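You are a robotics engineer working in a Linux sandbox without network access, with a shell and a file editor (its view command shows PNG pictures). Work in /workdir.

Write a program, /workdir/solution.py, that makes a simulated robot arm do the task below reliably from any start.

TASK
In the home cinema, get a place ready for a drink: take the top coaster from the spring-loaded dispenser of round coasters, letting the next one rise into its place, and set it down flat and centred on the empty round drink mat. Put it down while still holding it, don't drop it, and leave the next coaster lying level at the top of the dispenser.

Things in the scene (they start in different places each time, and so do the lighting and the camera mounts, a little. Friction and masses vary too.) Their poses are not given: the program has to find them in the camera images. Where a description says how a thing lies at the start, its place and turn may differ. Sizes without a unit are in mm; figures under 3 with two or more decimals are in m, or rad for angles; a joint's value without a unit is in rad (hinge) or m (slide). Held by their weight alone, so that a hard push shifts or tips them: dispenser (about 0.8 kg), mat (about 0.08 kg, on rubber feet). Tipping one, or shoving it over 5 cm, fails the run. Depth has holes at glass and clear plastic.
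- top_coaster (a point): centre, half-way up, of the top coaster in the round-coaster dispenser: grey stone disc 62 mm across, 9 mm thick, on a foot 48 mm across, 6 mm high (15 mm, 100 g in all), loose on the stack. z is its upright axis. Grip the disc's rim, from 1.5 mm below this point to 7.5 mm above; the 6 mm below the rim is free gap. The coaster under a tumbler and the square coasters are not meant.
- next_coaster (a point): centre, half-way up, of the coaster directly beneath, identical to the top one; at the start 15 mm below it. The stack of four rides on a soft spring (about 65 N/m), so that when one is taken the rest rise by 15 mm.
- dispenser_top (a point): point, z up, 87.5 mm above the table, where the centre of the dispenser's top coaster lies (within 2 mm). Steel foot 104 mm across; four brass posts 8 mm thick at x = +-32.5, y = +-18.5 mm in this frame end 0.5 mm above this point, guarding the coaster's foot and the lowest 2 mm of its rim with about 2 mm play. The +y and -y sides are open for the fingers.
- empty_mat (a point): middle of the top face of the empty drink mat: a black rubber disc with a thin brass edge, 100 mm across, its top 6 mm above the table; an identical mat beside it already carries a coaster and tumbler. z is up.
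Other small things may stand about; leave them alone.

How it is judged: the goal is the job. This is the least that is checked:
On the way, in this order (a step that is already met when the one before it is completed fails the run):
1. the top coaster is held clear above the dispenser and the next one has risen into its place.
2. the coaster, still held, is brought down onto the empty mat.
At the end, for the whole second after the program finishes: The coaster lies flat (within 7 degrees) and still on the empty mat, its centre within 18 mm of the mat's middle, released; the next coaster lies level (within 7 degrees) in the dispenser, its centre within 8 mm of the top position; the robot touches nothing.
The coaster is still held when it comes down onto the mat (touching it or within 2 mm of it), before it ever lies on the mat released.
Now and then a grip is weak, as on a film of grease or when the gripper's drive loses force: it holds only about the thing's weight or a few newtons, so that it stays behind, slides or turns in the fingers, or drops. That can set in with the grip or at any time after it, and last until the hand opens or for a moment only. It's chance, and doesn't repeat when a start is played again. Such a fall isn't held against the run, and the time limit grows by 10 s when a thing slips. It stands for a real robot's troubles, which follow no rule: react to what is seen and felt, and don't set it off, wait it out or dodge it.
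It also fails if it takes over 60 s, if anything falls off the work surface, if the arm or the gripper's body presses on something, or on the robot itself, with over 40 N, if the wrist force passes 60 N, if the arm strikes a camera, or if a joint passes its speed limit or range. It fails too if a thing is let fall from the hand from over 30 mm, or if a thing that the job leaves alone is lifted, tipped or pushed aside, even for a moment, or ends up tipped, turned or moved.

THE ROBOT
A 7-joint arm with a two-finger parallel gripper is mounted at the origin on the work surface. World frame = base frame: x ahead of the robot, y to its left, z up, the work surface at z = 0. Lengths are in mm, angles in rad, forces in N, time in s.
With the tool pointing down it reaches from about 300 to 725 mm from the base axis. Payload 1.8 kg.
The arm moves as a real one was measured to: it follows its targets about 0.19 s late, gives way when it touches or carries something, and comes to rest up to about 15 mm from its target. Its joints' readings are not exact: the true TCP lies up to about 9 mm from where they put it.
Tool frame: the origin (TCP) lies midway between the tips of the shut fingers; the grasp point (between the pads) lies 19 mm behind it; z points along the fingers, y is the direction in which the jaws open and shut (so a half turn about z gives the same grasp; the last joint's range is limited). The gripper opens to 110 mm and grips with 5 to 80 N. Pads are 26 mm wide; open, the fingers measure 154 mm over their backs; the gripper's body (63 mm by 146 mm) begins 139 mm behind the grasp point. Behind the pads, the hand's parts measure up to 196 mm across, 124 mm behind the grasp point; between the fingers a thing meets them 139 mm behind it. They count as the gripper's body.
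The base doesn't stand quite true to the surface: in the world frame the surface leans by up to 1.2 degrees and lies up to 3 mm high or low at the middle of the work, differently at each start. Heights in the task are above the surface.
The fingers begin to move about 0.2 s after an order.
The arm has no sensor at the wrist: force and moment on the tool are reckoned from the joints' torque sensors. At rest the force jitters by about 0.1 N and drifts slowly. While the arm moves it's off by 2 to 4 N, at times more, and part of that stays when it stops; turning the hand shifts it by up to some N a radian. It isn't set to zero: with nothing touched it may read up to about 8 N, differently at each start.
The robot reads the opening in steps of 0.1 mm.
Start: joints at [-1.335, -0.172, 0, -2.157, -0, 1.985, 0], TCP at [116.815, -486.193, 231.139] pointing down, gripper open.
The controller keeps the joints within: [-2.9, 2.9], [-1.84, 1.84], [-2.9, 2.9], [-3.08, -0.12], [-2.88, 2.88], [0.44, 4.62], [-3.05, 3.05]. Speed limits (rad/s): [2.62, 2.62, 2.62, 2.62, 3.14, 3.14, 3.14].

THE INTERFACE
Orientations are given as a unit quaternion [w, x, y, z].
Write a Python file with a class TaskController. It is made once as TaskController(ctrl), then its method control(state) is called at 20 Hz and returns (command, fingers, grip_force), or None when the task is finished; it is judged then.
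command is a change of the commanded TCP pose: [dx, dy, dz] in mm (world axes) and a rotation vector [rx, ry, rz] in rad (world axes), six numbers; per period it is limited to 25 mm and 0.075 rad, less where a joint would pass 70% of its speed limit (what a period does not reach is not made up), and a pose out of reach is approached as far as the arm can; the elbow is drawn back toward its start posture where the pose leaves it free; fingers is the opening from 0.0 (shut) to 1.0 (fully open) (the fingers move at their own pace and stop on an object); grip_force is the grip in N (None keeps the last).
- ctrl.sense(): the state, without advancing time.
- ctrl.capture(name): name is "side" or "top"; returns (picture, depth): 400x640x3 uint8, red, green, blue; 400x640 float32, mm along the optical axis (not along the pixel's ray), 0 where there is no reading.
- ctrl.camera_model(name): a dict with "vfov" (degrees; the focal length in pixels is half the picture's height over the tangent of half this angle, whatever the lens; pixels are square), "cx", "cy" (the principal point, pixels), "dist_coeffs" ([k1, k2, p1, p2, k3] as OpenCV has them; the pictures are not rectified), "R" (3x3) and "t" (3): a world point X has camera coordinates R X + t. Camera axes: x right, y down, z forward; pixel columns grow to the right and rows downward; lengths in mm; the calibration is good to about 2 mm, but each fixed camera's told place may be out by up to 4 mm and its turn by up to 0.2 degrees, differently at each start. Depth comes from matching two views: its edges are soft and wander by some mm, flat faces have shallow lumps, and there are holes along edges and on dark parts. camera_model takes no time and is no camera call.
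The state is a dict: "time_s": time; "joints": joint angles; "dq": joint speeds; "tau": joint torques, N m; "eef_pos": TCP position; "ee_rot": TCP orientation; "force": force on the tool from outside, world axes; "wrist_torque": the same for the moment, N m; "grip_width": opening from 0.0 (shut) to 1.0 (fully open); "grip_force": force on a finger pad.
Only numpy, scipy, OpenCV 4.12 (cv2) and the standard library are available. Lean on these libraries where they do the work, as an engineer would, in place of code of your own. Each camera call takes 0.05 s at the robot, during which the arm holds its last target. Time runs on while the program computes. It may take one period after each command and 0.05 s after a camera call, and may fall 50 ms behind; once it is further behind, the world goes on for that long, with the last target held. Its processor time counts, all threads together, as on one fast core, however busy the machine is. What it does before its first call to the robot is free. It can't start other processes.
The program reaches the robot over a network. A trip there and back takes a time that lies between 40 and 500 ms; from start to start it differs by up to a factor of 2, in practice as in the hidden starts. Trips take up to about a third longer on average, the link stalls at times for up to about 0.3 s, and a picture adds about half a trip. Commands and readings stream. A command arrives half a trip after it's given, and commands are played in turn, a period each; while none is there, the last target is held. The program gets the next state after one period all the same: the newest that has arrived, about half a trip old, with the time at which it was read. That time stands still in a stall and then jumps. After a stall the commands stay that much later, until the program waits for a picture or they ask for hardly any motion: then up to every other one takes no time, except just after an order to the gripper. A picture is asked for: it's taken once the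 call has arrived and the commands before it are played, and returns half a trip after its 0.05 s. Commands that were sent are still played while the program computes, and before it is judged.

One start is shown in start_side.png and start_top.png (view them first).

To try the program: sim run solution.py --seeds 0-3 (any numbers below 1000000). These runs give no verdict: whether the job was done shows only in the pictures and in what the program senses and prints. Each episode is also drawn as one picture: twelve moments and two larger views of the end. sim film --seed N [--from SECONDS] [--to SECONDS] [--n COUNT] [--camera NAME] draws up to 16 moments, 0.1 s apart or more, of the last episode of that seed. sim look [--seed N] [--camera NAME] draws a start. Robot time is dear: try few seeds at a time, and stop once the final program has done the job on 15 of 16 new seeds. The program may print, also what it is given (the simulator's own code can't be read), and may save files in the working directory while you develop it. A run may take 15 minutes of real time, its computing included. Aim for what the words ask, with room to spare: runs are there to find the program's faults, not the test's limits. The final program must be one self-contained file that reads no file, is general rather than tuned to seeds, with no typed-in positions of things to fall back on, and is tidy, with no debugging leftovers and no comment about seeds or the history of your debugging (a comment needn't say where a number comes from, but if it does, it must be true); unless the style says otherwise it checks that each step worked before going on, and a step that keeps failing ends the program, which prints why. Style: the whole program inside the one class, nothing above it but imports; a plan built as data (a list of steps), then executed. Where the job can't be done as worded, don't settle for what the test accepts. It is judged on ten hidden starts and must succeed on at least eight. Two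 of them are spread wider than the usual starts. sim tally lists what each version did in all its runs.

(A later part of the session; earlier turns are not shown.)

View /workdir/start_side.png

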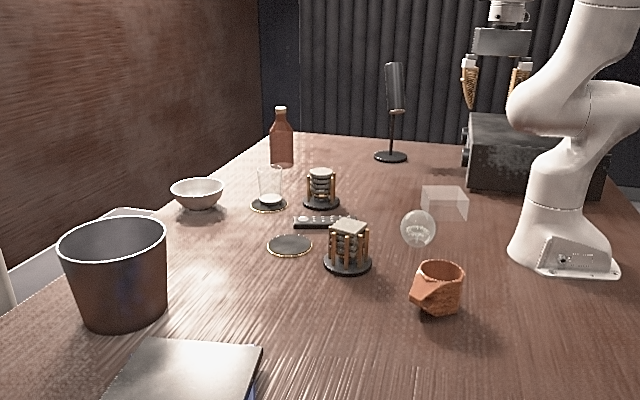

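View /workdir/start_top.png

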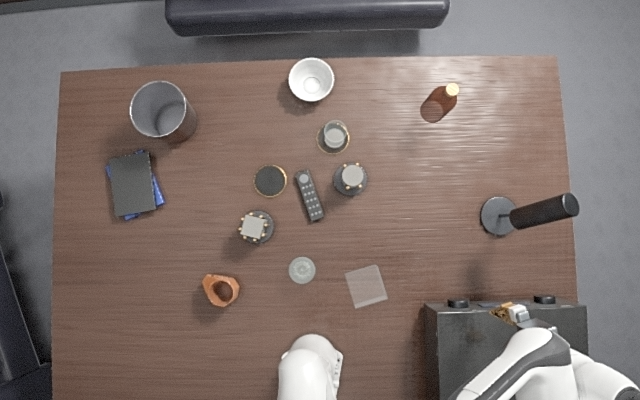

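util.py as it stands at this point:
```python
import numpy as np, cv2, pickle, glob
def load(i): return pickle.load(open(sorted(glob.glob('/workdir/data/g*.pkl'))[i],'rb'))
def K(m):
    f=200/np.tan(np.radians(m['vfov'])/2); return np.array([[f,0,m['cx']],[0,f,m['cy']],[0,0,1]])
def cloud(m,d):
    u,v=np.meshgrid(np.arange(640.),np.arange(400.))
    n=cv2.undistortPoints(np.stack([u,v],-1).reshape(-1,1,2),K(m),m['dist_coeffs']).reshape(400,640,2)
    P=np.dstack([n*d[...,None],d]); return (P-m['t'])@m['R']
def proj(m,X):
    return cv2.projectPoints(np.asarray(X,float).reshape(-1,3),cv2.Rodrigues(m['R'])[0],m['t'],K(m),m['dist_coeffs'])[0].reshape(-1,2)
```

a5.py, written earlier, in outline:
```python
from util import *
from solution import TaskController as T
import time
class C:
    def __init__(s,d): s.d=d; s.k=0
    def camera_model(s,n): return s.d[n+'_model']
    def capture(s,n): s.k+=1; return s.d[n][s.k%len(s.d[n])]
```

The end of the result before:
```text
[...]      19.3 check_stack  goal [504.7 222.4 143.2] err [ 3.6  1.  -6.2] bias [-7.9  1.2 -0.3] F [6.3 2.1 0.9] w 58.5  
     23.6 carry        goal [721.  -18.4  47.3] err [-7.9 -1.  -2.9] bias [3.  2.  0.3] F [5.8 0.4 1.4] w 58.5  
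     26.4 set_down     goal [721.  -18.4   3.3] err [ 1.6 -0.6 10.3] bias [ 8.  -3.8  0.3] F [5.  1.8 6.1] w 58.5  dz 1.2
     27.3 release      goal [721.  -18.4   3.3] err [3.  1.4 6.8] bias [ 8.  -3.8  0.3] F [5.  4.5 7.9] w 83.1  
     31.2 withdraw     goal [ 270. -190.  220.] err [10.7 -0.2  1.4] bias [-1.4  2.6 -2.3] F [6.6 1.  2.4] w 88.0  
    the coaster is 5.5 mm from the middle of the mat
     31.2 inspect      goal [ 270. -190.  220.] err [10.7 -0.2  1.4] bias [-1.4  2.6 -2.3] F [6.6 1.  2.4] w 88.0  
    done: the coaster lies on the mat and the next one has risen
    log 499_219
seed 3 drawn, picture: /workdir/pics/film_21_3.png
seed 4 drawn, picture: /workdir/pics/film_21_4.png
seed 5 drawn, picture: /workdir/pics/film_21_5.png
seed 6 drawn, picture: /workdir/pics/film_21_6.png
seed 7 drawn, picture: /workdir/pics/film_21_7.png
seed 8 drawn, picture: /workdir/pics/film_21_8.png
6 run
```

```bash
cd /workdir; cat > v.py <<'E'
import sys
from util import *
np.set_printoptions(precision=1,suppress=True,linewidth=200)
rows=[]
for n in sys.argv[1:]:
    d=pickle.load(open('data/r_%s.pkl'%n,'rb')); row=[]
    for v in d['views'][:7]:
        m=d['models'][v['name']]
        if v['name']=='top':
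            for c in ([d['stack']] if v['tag']=='survey' else [d['stack'],d['mat']]):
                u,w=proj(m,c)[0].astype(int); a=v['rgb'][w-36:w+36,u-30:u+30,::-1]; row.append(cv2.resize(a,(360,432),interpolation=2))
        else:
            u,w=proj(m,d['stack'])[0].astype(int); a=v['rgb'][w-48:w+48,u-40:u+40,::-1]; row.append(cv2.resize(a,(360,432),interpolation=2))
    rows.append(np.hstack((row+[row[0]*0]*5)[:5]))
cv2.imwrite('z.png',np.vstack(rows))
E
python3 v.py 335_-277 542_-172 536_321; python3 - <<'E'
import pickle,numpy as np
np.set_printoptions(precision=1,suppress=True,linewidth=200)
for n in ('335_-277','542_-172'):
    L=pickle.load(open('/workdir/data/r_%s.pkl'%n,'rb'))['log']
    for l in [l for l in L if l['tag'] in('grip','lift')][14::2]: print(l['tag'],round(l['time_s'],2),l['eef_pos'],l['force'],round(l['grip_width']*110,1),round(l['grip_force'],1))
E
```

View /workdir/z.png

View /workdir/pics/film_21_3.png

```text
grip 13.78 [ 345.8 -281.1   79.7] [-1.4  0.9 -1.8] 76.0 0.0
grip 13.86 [ 345.8 -281.1   79.7] [-1.3  0.8 -1.8] 69.9 0.0
grip 13.97 [ 345.8 -281.1   79.7] [-1.4  1.2 -1.8] 61.8 0.2
grip 14.08 [ 345.7 -281.1   79.7] [-1.4  1.2 -1.7] 58.4 25.0
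lift 14.18 [ 345.7 -281.1   79.7] [-1.3  1.1 -1.7] 58.4 25.0
lift 14.23 [ 345.7 -281.1   79.7] [-1.3  1.2 -1.8] 58.4 25.0
lift 14.38 [ 345.7 -281.1   79.7] [-1.3  1.2 -1.8] 58.4 25.0
lift 14.49 [ 345.7 -281.1   79.7] [-1.2  1.2 -1.7] 58.4 25.0
lift 14.59 [ 345.8 -281.1   79.7] [-1.5  1.3 -1.8] 58.4 25.0
lift 14.69 [ 345.7 -281.1   80.1] [-1.6  1.6 -2.5] 58.4 25.0
lift 14.8 [ 345.6 -281.1   82.2] [-1.3  0.2 -2.6] 58.4 25.0
lift 14.89 [ 345.4 -280.9   85.8] [-1.1  0.6 -2.2] 58.4 25.0
lift 14.93 [ 345.3 -280.8   88. ] [-0.9  0.1 -2.4] 58.4 25.0
lift 14.93 [ 345.3 -280.8   88. ] [-0.9  0.1 -2.4] 58.4 25.0
lift 15.19 [ 345.1 -280.1  106.6] [ 0.3  0.1 -1.4] 58.4 25.0
lift 15.29 [ 345.4 -280.3  114.3] [-0.2  0.4 -0.8] 58.4 25.0
lift 15.39 [ 345.6 -280.5  119.5] [-0.  -0.5 -1.2] 58.4 25.0
lift 15.48 [ 345.1 -280.1  122.9] [ 0.4 -0.4 -3. ] 58.4 25.0
lift 15.59 [ 344.8 -279.8  127.1] [-0.4 -0.1 -1.9] 55.2 25.0
lift 15.68 [ 345.  -279.9  130.4] [ 1.2  0.7 -1. ] 55.1 25.0
lift 15.78 [ 345.2 -280.3  132.5] [ 2.1  0.3 -1.2] 55.1 25.0
grip 15.01 [ 544.9 -176.8   87.1] [-0.5 -1.  -0.1] 67.0 0.0
grip 15.11 [ 544.9 -176.7   87.2] [-0.5 -1.2 -0.3] 59.8 4.1
grip 15.21 [ 544.9 -176.7   87.2] [-0.4 -1.2 -0.3] 58.5 25.0
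grip 15.3 [ 544.9 -176.7   87.2] [-0.4 -1.1 -0.2] 56.6 25.1
grip 15.41 [ 544.9 -176.7   87.2] [-0.5 -1.2 -0.3] 56.6 25.0
lift 15.51 [ 544.9 -176.7   87.2] [-0.4 -1.2 -0.2] 56.6 25.0
lift 15.61 [ 544.9 -176.7   87.2] [-0.4 -1.1 -0.3] 56.6 25.0
lift 15.71 [ 544.9 -176.7   87.1] [-0.3 -1.  -0.3] 56.6 25.0
lift 15.81 [ 544.9 -176.7   87.1] [-0.4 -1.1 -0.2] 56.6 25.0
lift 15.91 [ 544.8 -176.7   87.2] [ 0.  -1.  -0.4] 56.6 25.0
lift 15.98 [ 544.4 -176.6   88. ] [ 0.4 -1.8 -0.6] 56.6 25.0
lift 16.1 [ 543.5 -176.5   92. ] [-1.4 -1.3 -1.1] 56.6 25.0
lift 16.18 [ 543.  -176.5   97. ] [-0.9 -0.1 -2. ] 56.6 25.0
lift 16.31 [ 542.6 -176.5  106.7] [-1.  -1.9 -2.1] 56.6 25.0
lift 16.41 [ 542.6 -176.6  115.1] [-0.4 -2.  -1.8] 56.6 25.0
lift 16.5 [ 542.8 -176.6  122.4] [-1.6 -1.  -1.9] 56.6 25.0
lift 16.6 [ 543.  -176.7  129.2] [-2.5 -1.2 -1.5] 56.6 25.0
lift 16.71 [ 543.4 -176.8  134.3] [-1.  -1.5 -2.3] 56.6 25.0
lift 16.81 [ 543.8 -176.8  136.5] [-0.3 -2.1 -1.9] 56.6 25.0
```

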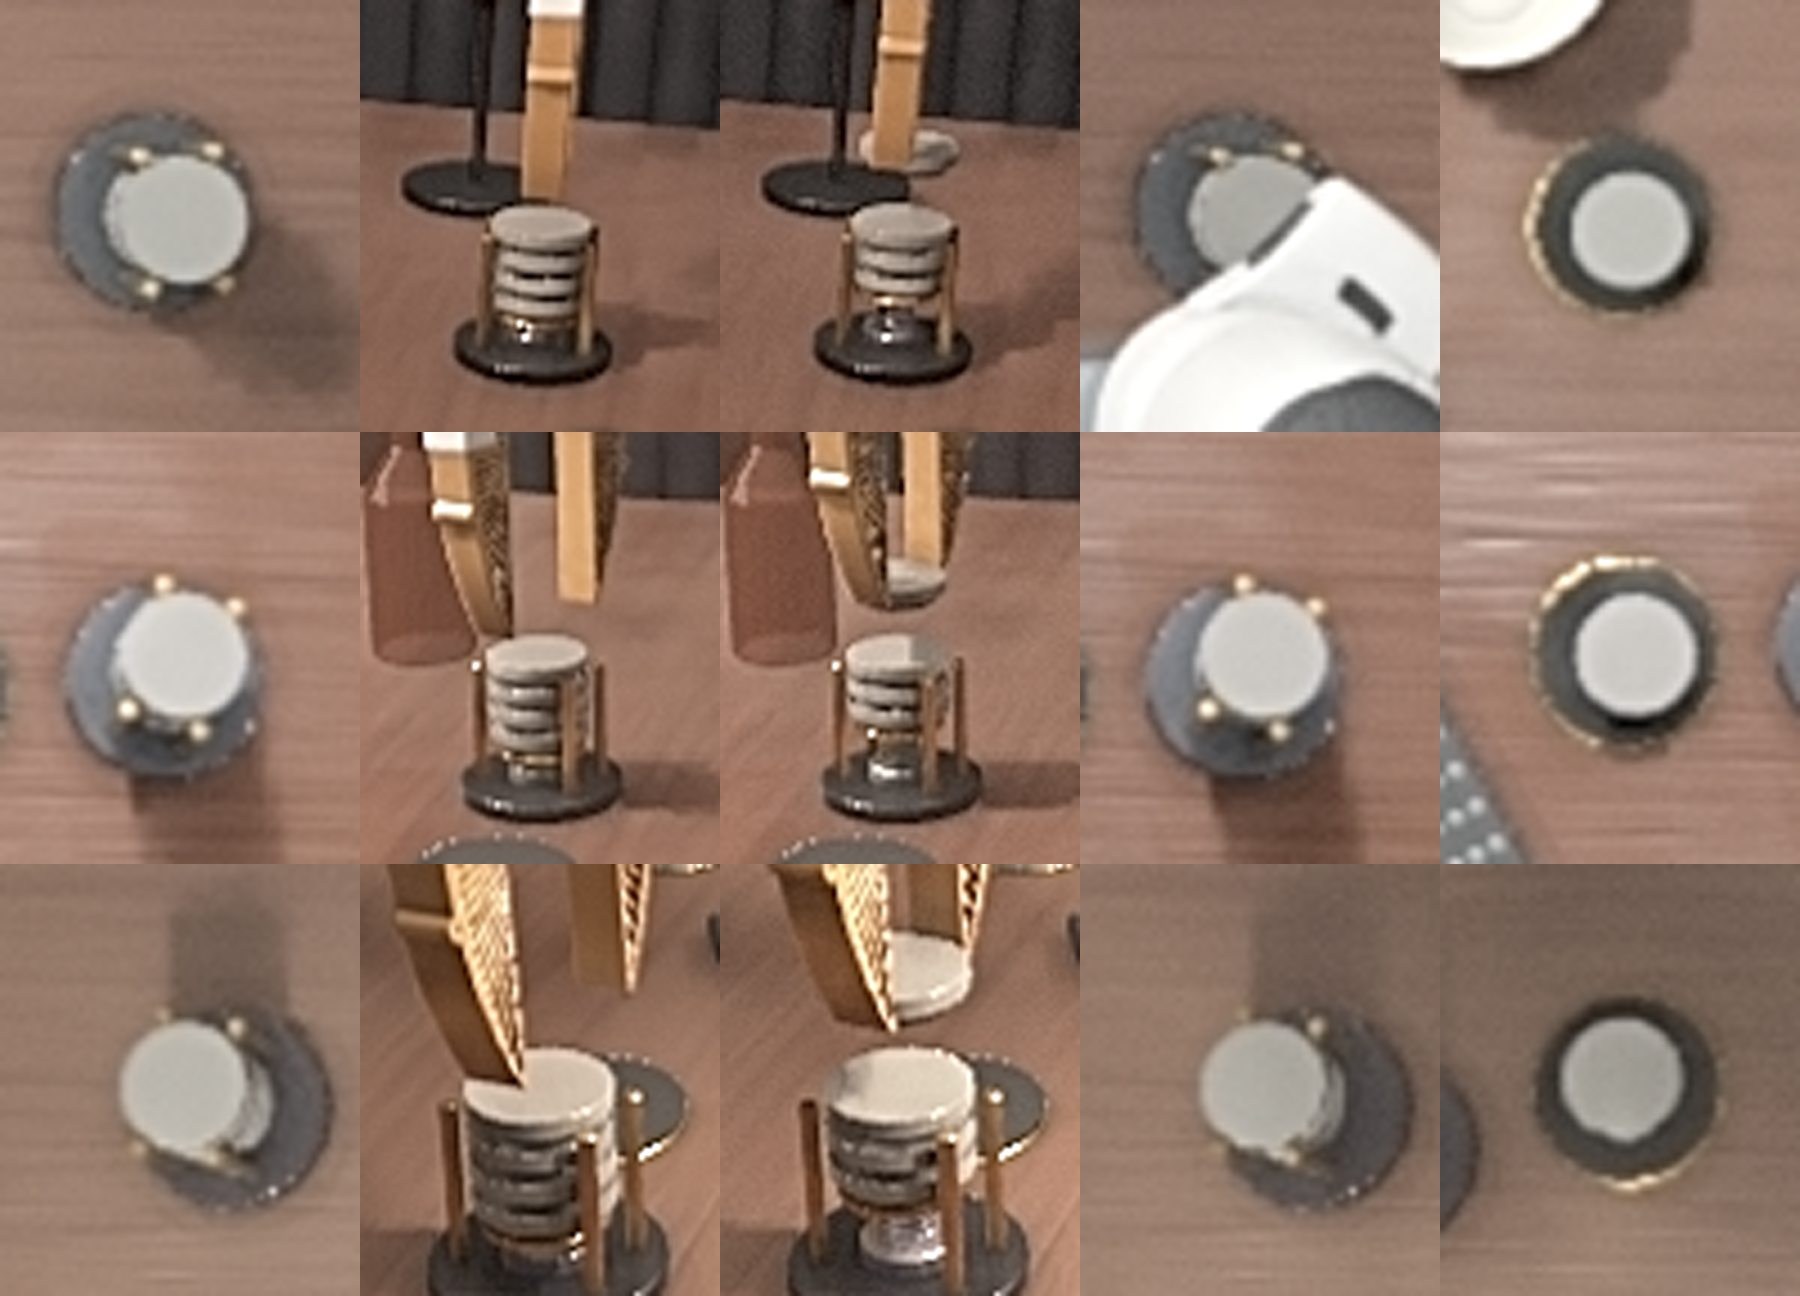

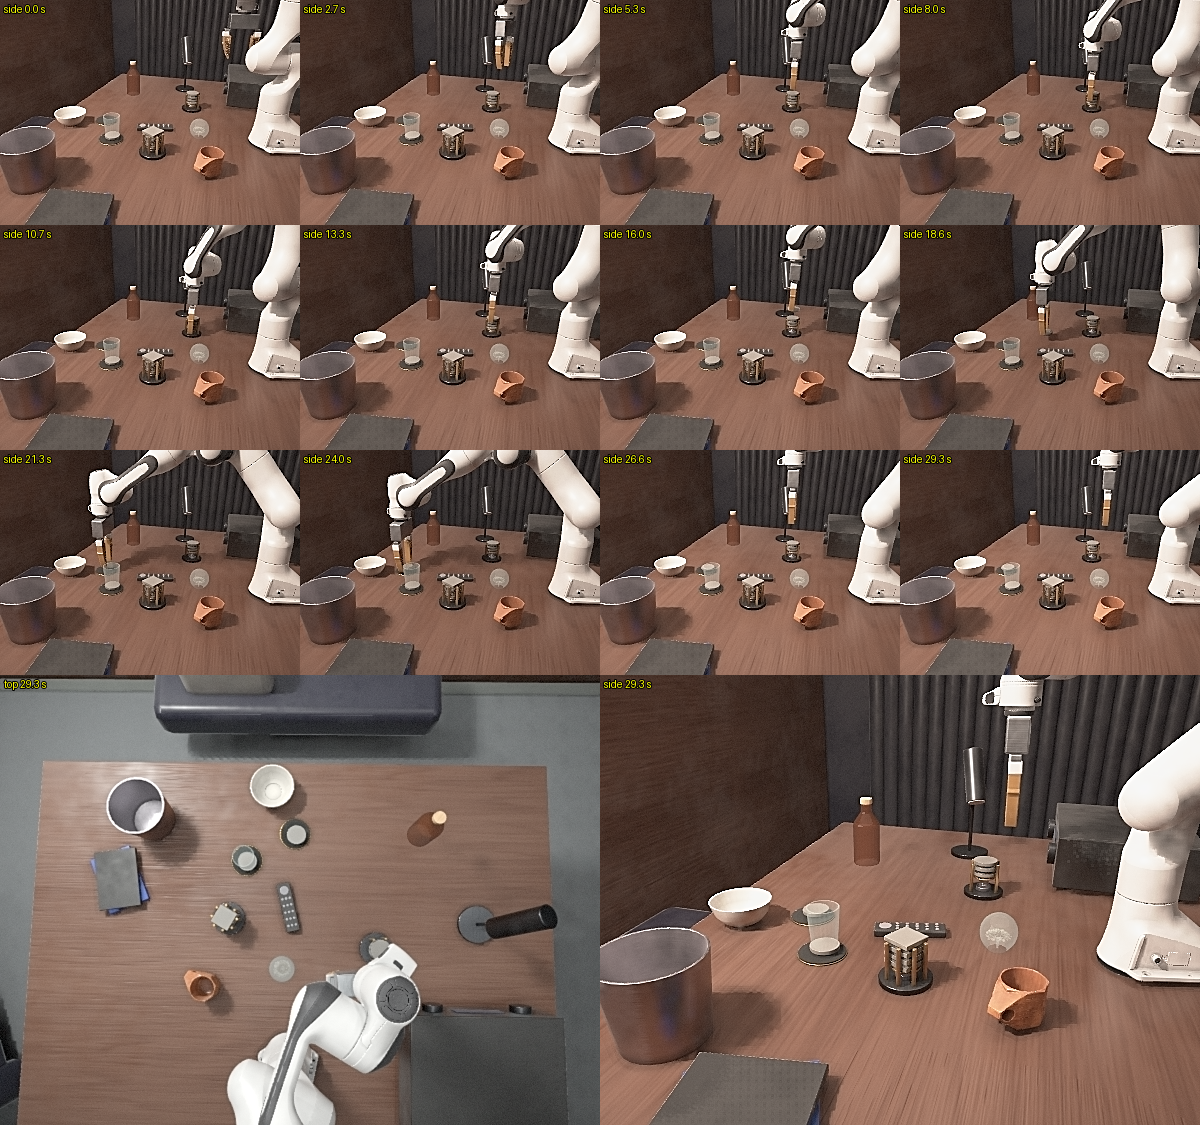

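```bash
cd /workdir; cat > ov.py <<'E'
from a5 import *
import sys
tiles=[]
for f in (sorted(glob.glob('data/r_*.pkl')) if len(sys.argv)<2 else ['data/r_%s.pkl'%n for n in sys.argv[1:]]):
    d=pickle.load(open(f,'rb')); p=T(C(dict(top_model=d['models']['top'],side_model=d['models']['side'])))
    v=[v for v in d['views'] if v['tag']=='sight_hand'][0]; m=d['models']['side']
    p.stack=d['stack']; p.stack_yaw=d['yaw']; p.side['plane']=p.fit_table(v['points'][v['valid']].astype(float)); v['cam']=p.side
    h=p.locate_hand(v); s=p.locate_stack(v); st=v['states'][1]; R=p.hand_rotation(st).as_matrix(); o=st['eef_pos']+h
    print(f,h,s-p.stack,s-p.stack-h)
    u,w=proj(m,s)[0].astype(int); S=7; a=cv2.resize(v['rgb'][w-80:w+30,u-32:u+32,::-1],None,fx=S,fy=S,interpolation=2); a=cv2.convertScaleAbs(a,alpha=110/a.mean())
    def line(P,c): cv2.polylines(a,[np.rint((proj(m,P)-[u-32,w-80]+.5)*S-.5).astype('i4')],False,c)
    t=np.linspace(0,6.283,40); line(s+31*np.c_[np.cos(t),np.sin(t),0*t],(0,255,0))
    for g in (-1,1): line(o+np.array([[-14,44*g,-119],[-9,44*g,0],[9,44*g,0],[14,44*g,-119]])@R.T,(255,0,0))
    tiles.append(a)
tiles+=[tiles[0]*0]*(-len(tiles)%5)
cv2.imwrite('z.png',np.vstack([np.hstack(tiles[k:k+5]) for k in range(0,len(tiles),5)]))
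E
python3 ov.py
```

View /workdir/z.png

```text
data/r_335_-277.pkl [-6.5  5.7  3.4] [3.2 2.9 0.9] [ 9.7 -2.8 -2.5]
data/r_390_301.pkl [-0.4  0.3 -0.8] [ 0.6  1.5 -0.6] [1.  1.1 0.2]
data/r_473_-148.pkl [ 0.2  2.3 -1.6] [ 2.3 -4.   0.2] [ 2.1 -6.4  1.7]
data/r_480_-284.pkl [-1.1  0.8 -1.1] [ 4.  -7.4  2. ] [ 5.1 -8.2  3.1]
data/r_499_219.pkl [-3.9 -4.4 -0.8] [ 1.1 -1.7  0.3] [5.  2.7 1.1]
data/r_520_189.pkl [-0.8 -2.3 -5. ] [ 3.4 -3.5 -3.1] [ 4.1 -1.2  1.9]
data/r_527_195.pkl [ 0.4 -3.4 -7.4] [ 3.1 -2.1 -6.2] [2.6 1.3 1.1]
data/r_536_321.pkl [-3.8  4.   0.3] [-0.1  4.   3.8] [3.7 0.  3.4]
data/r_542_-172.pkl [ 2.   5.5 -0.9] [3.8 1.4 3. ] [ 1.8 -4.1  4. ]
```

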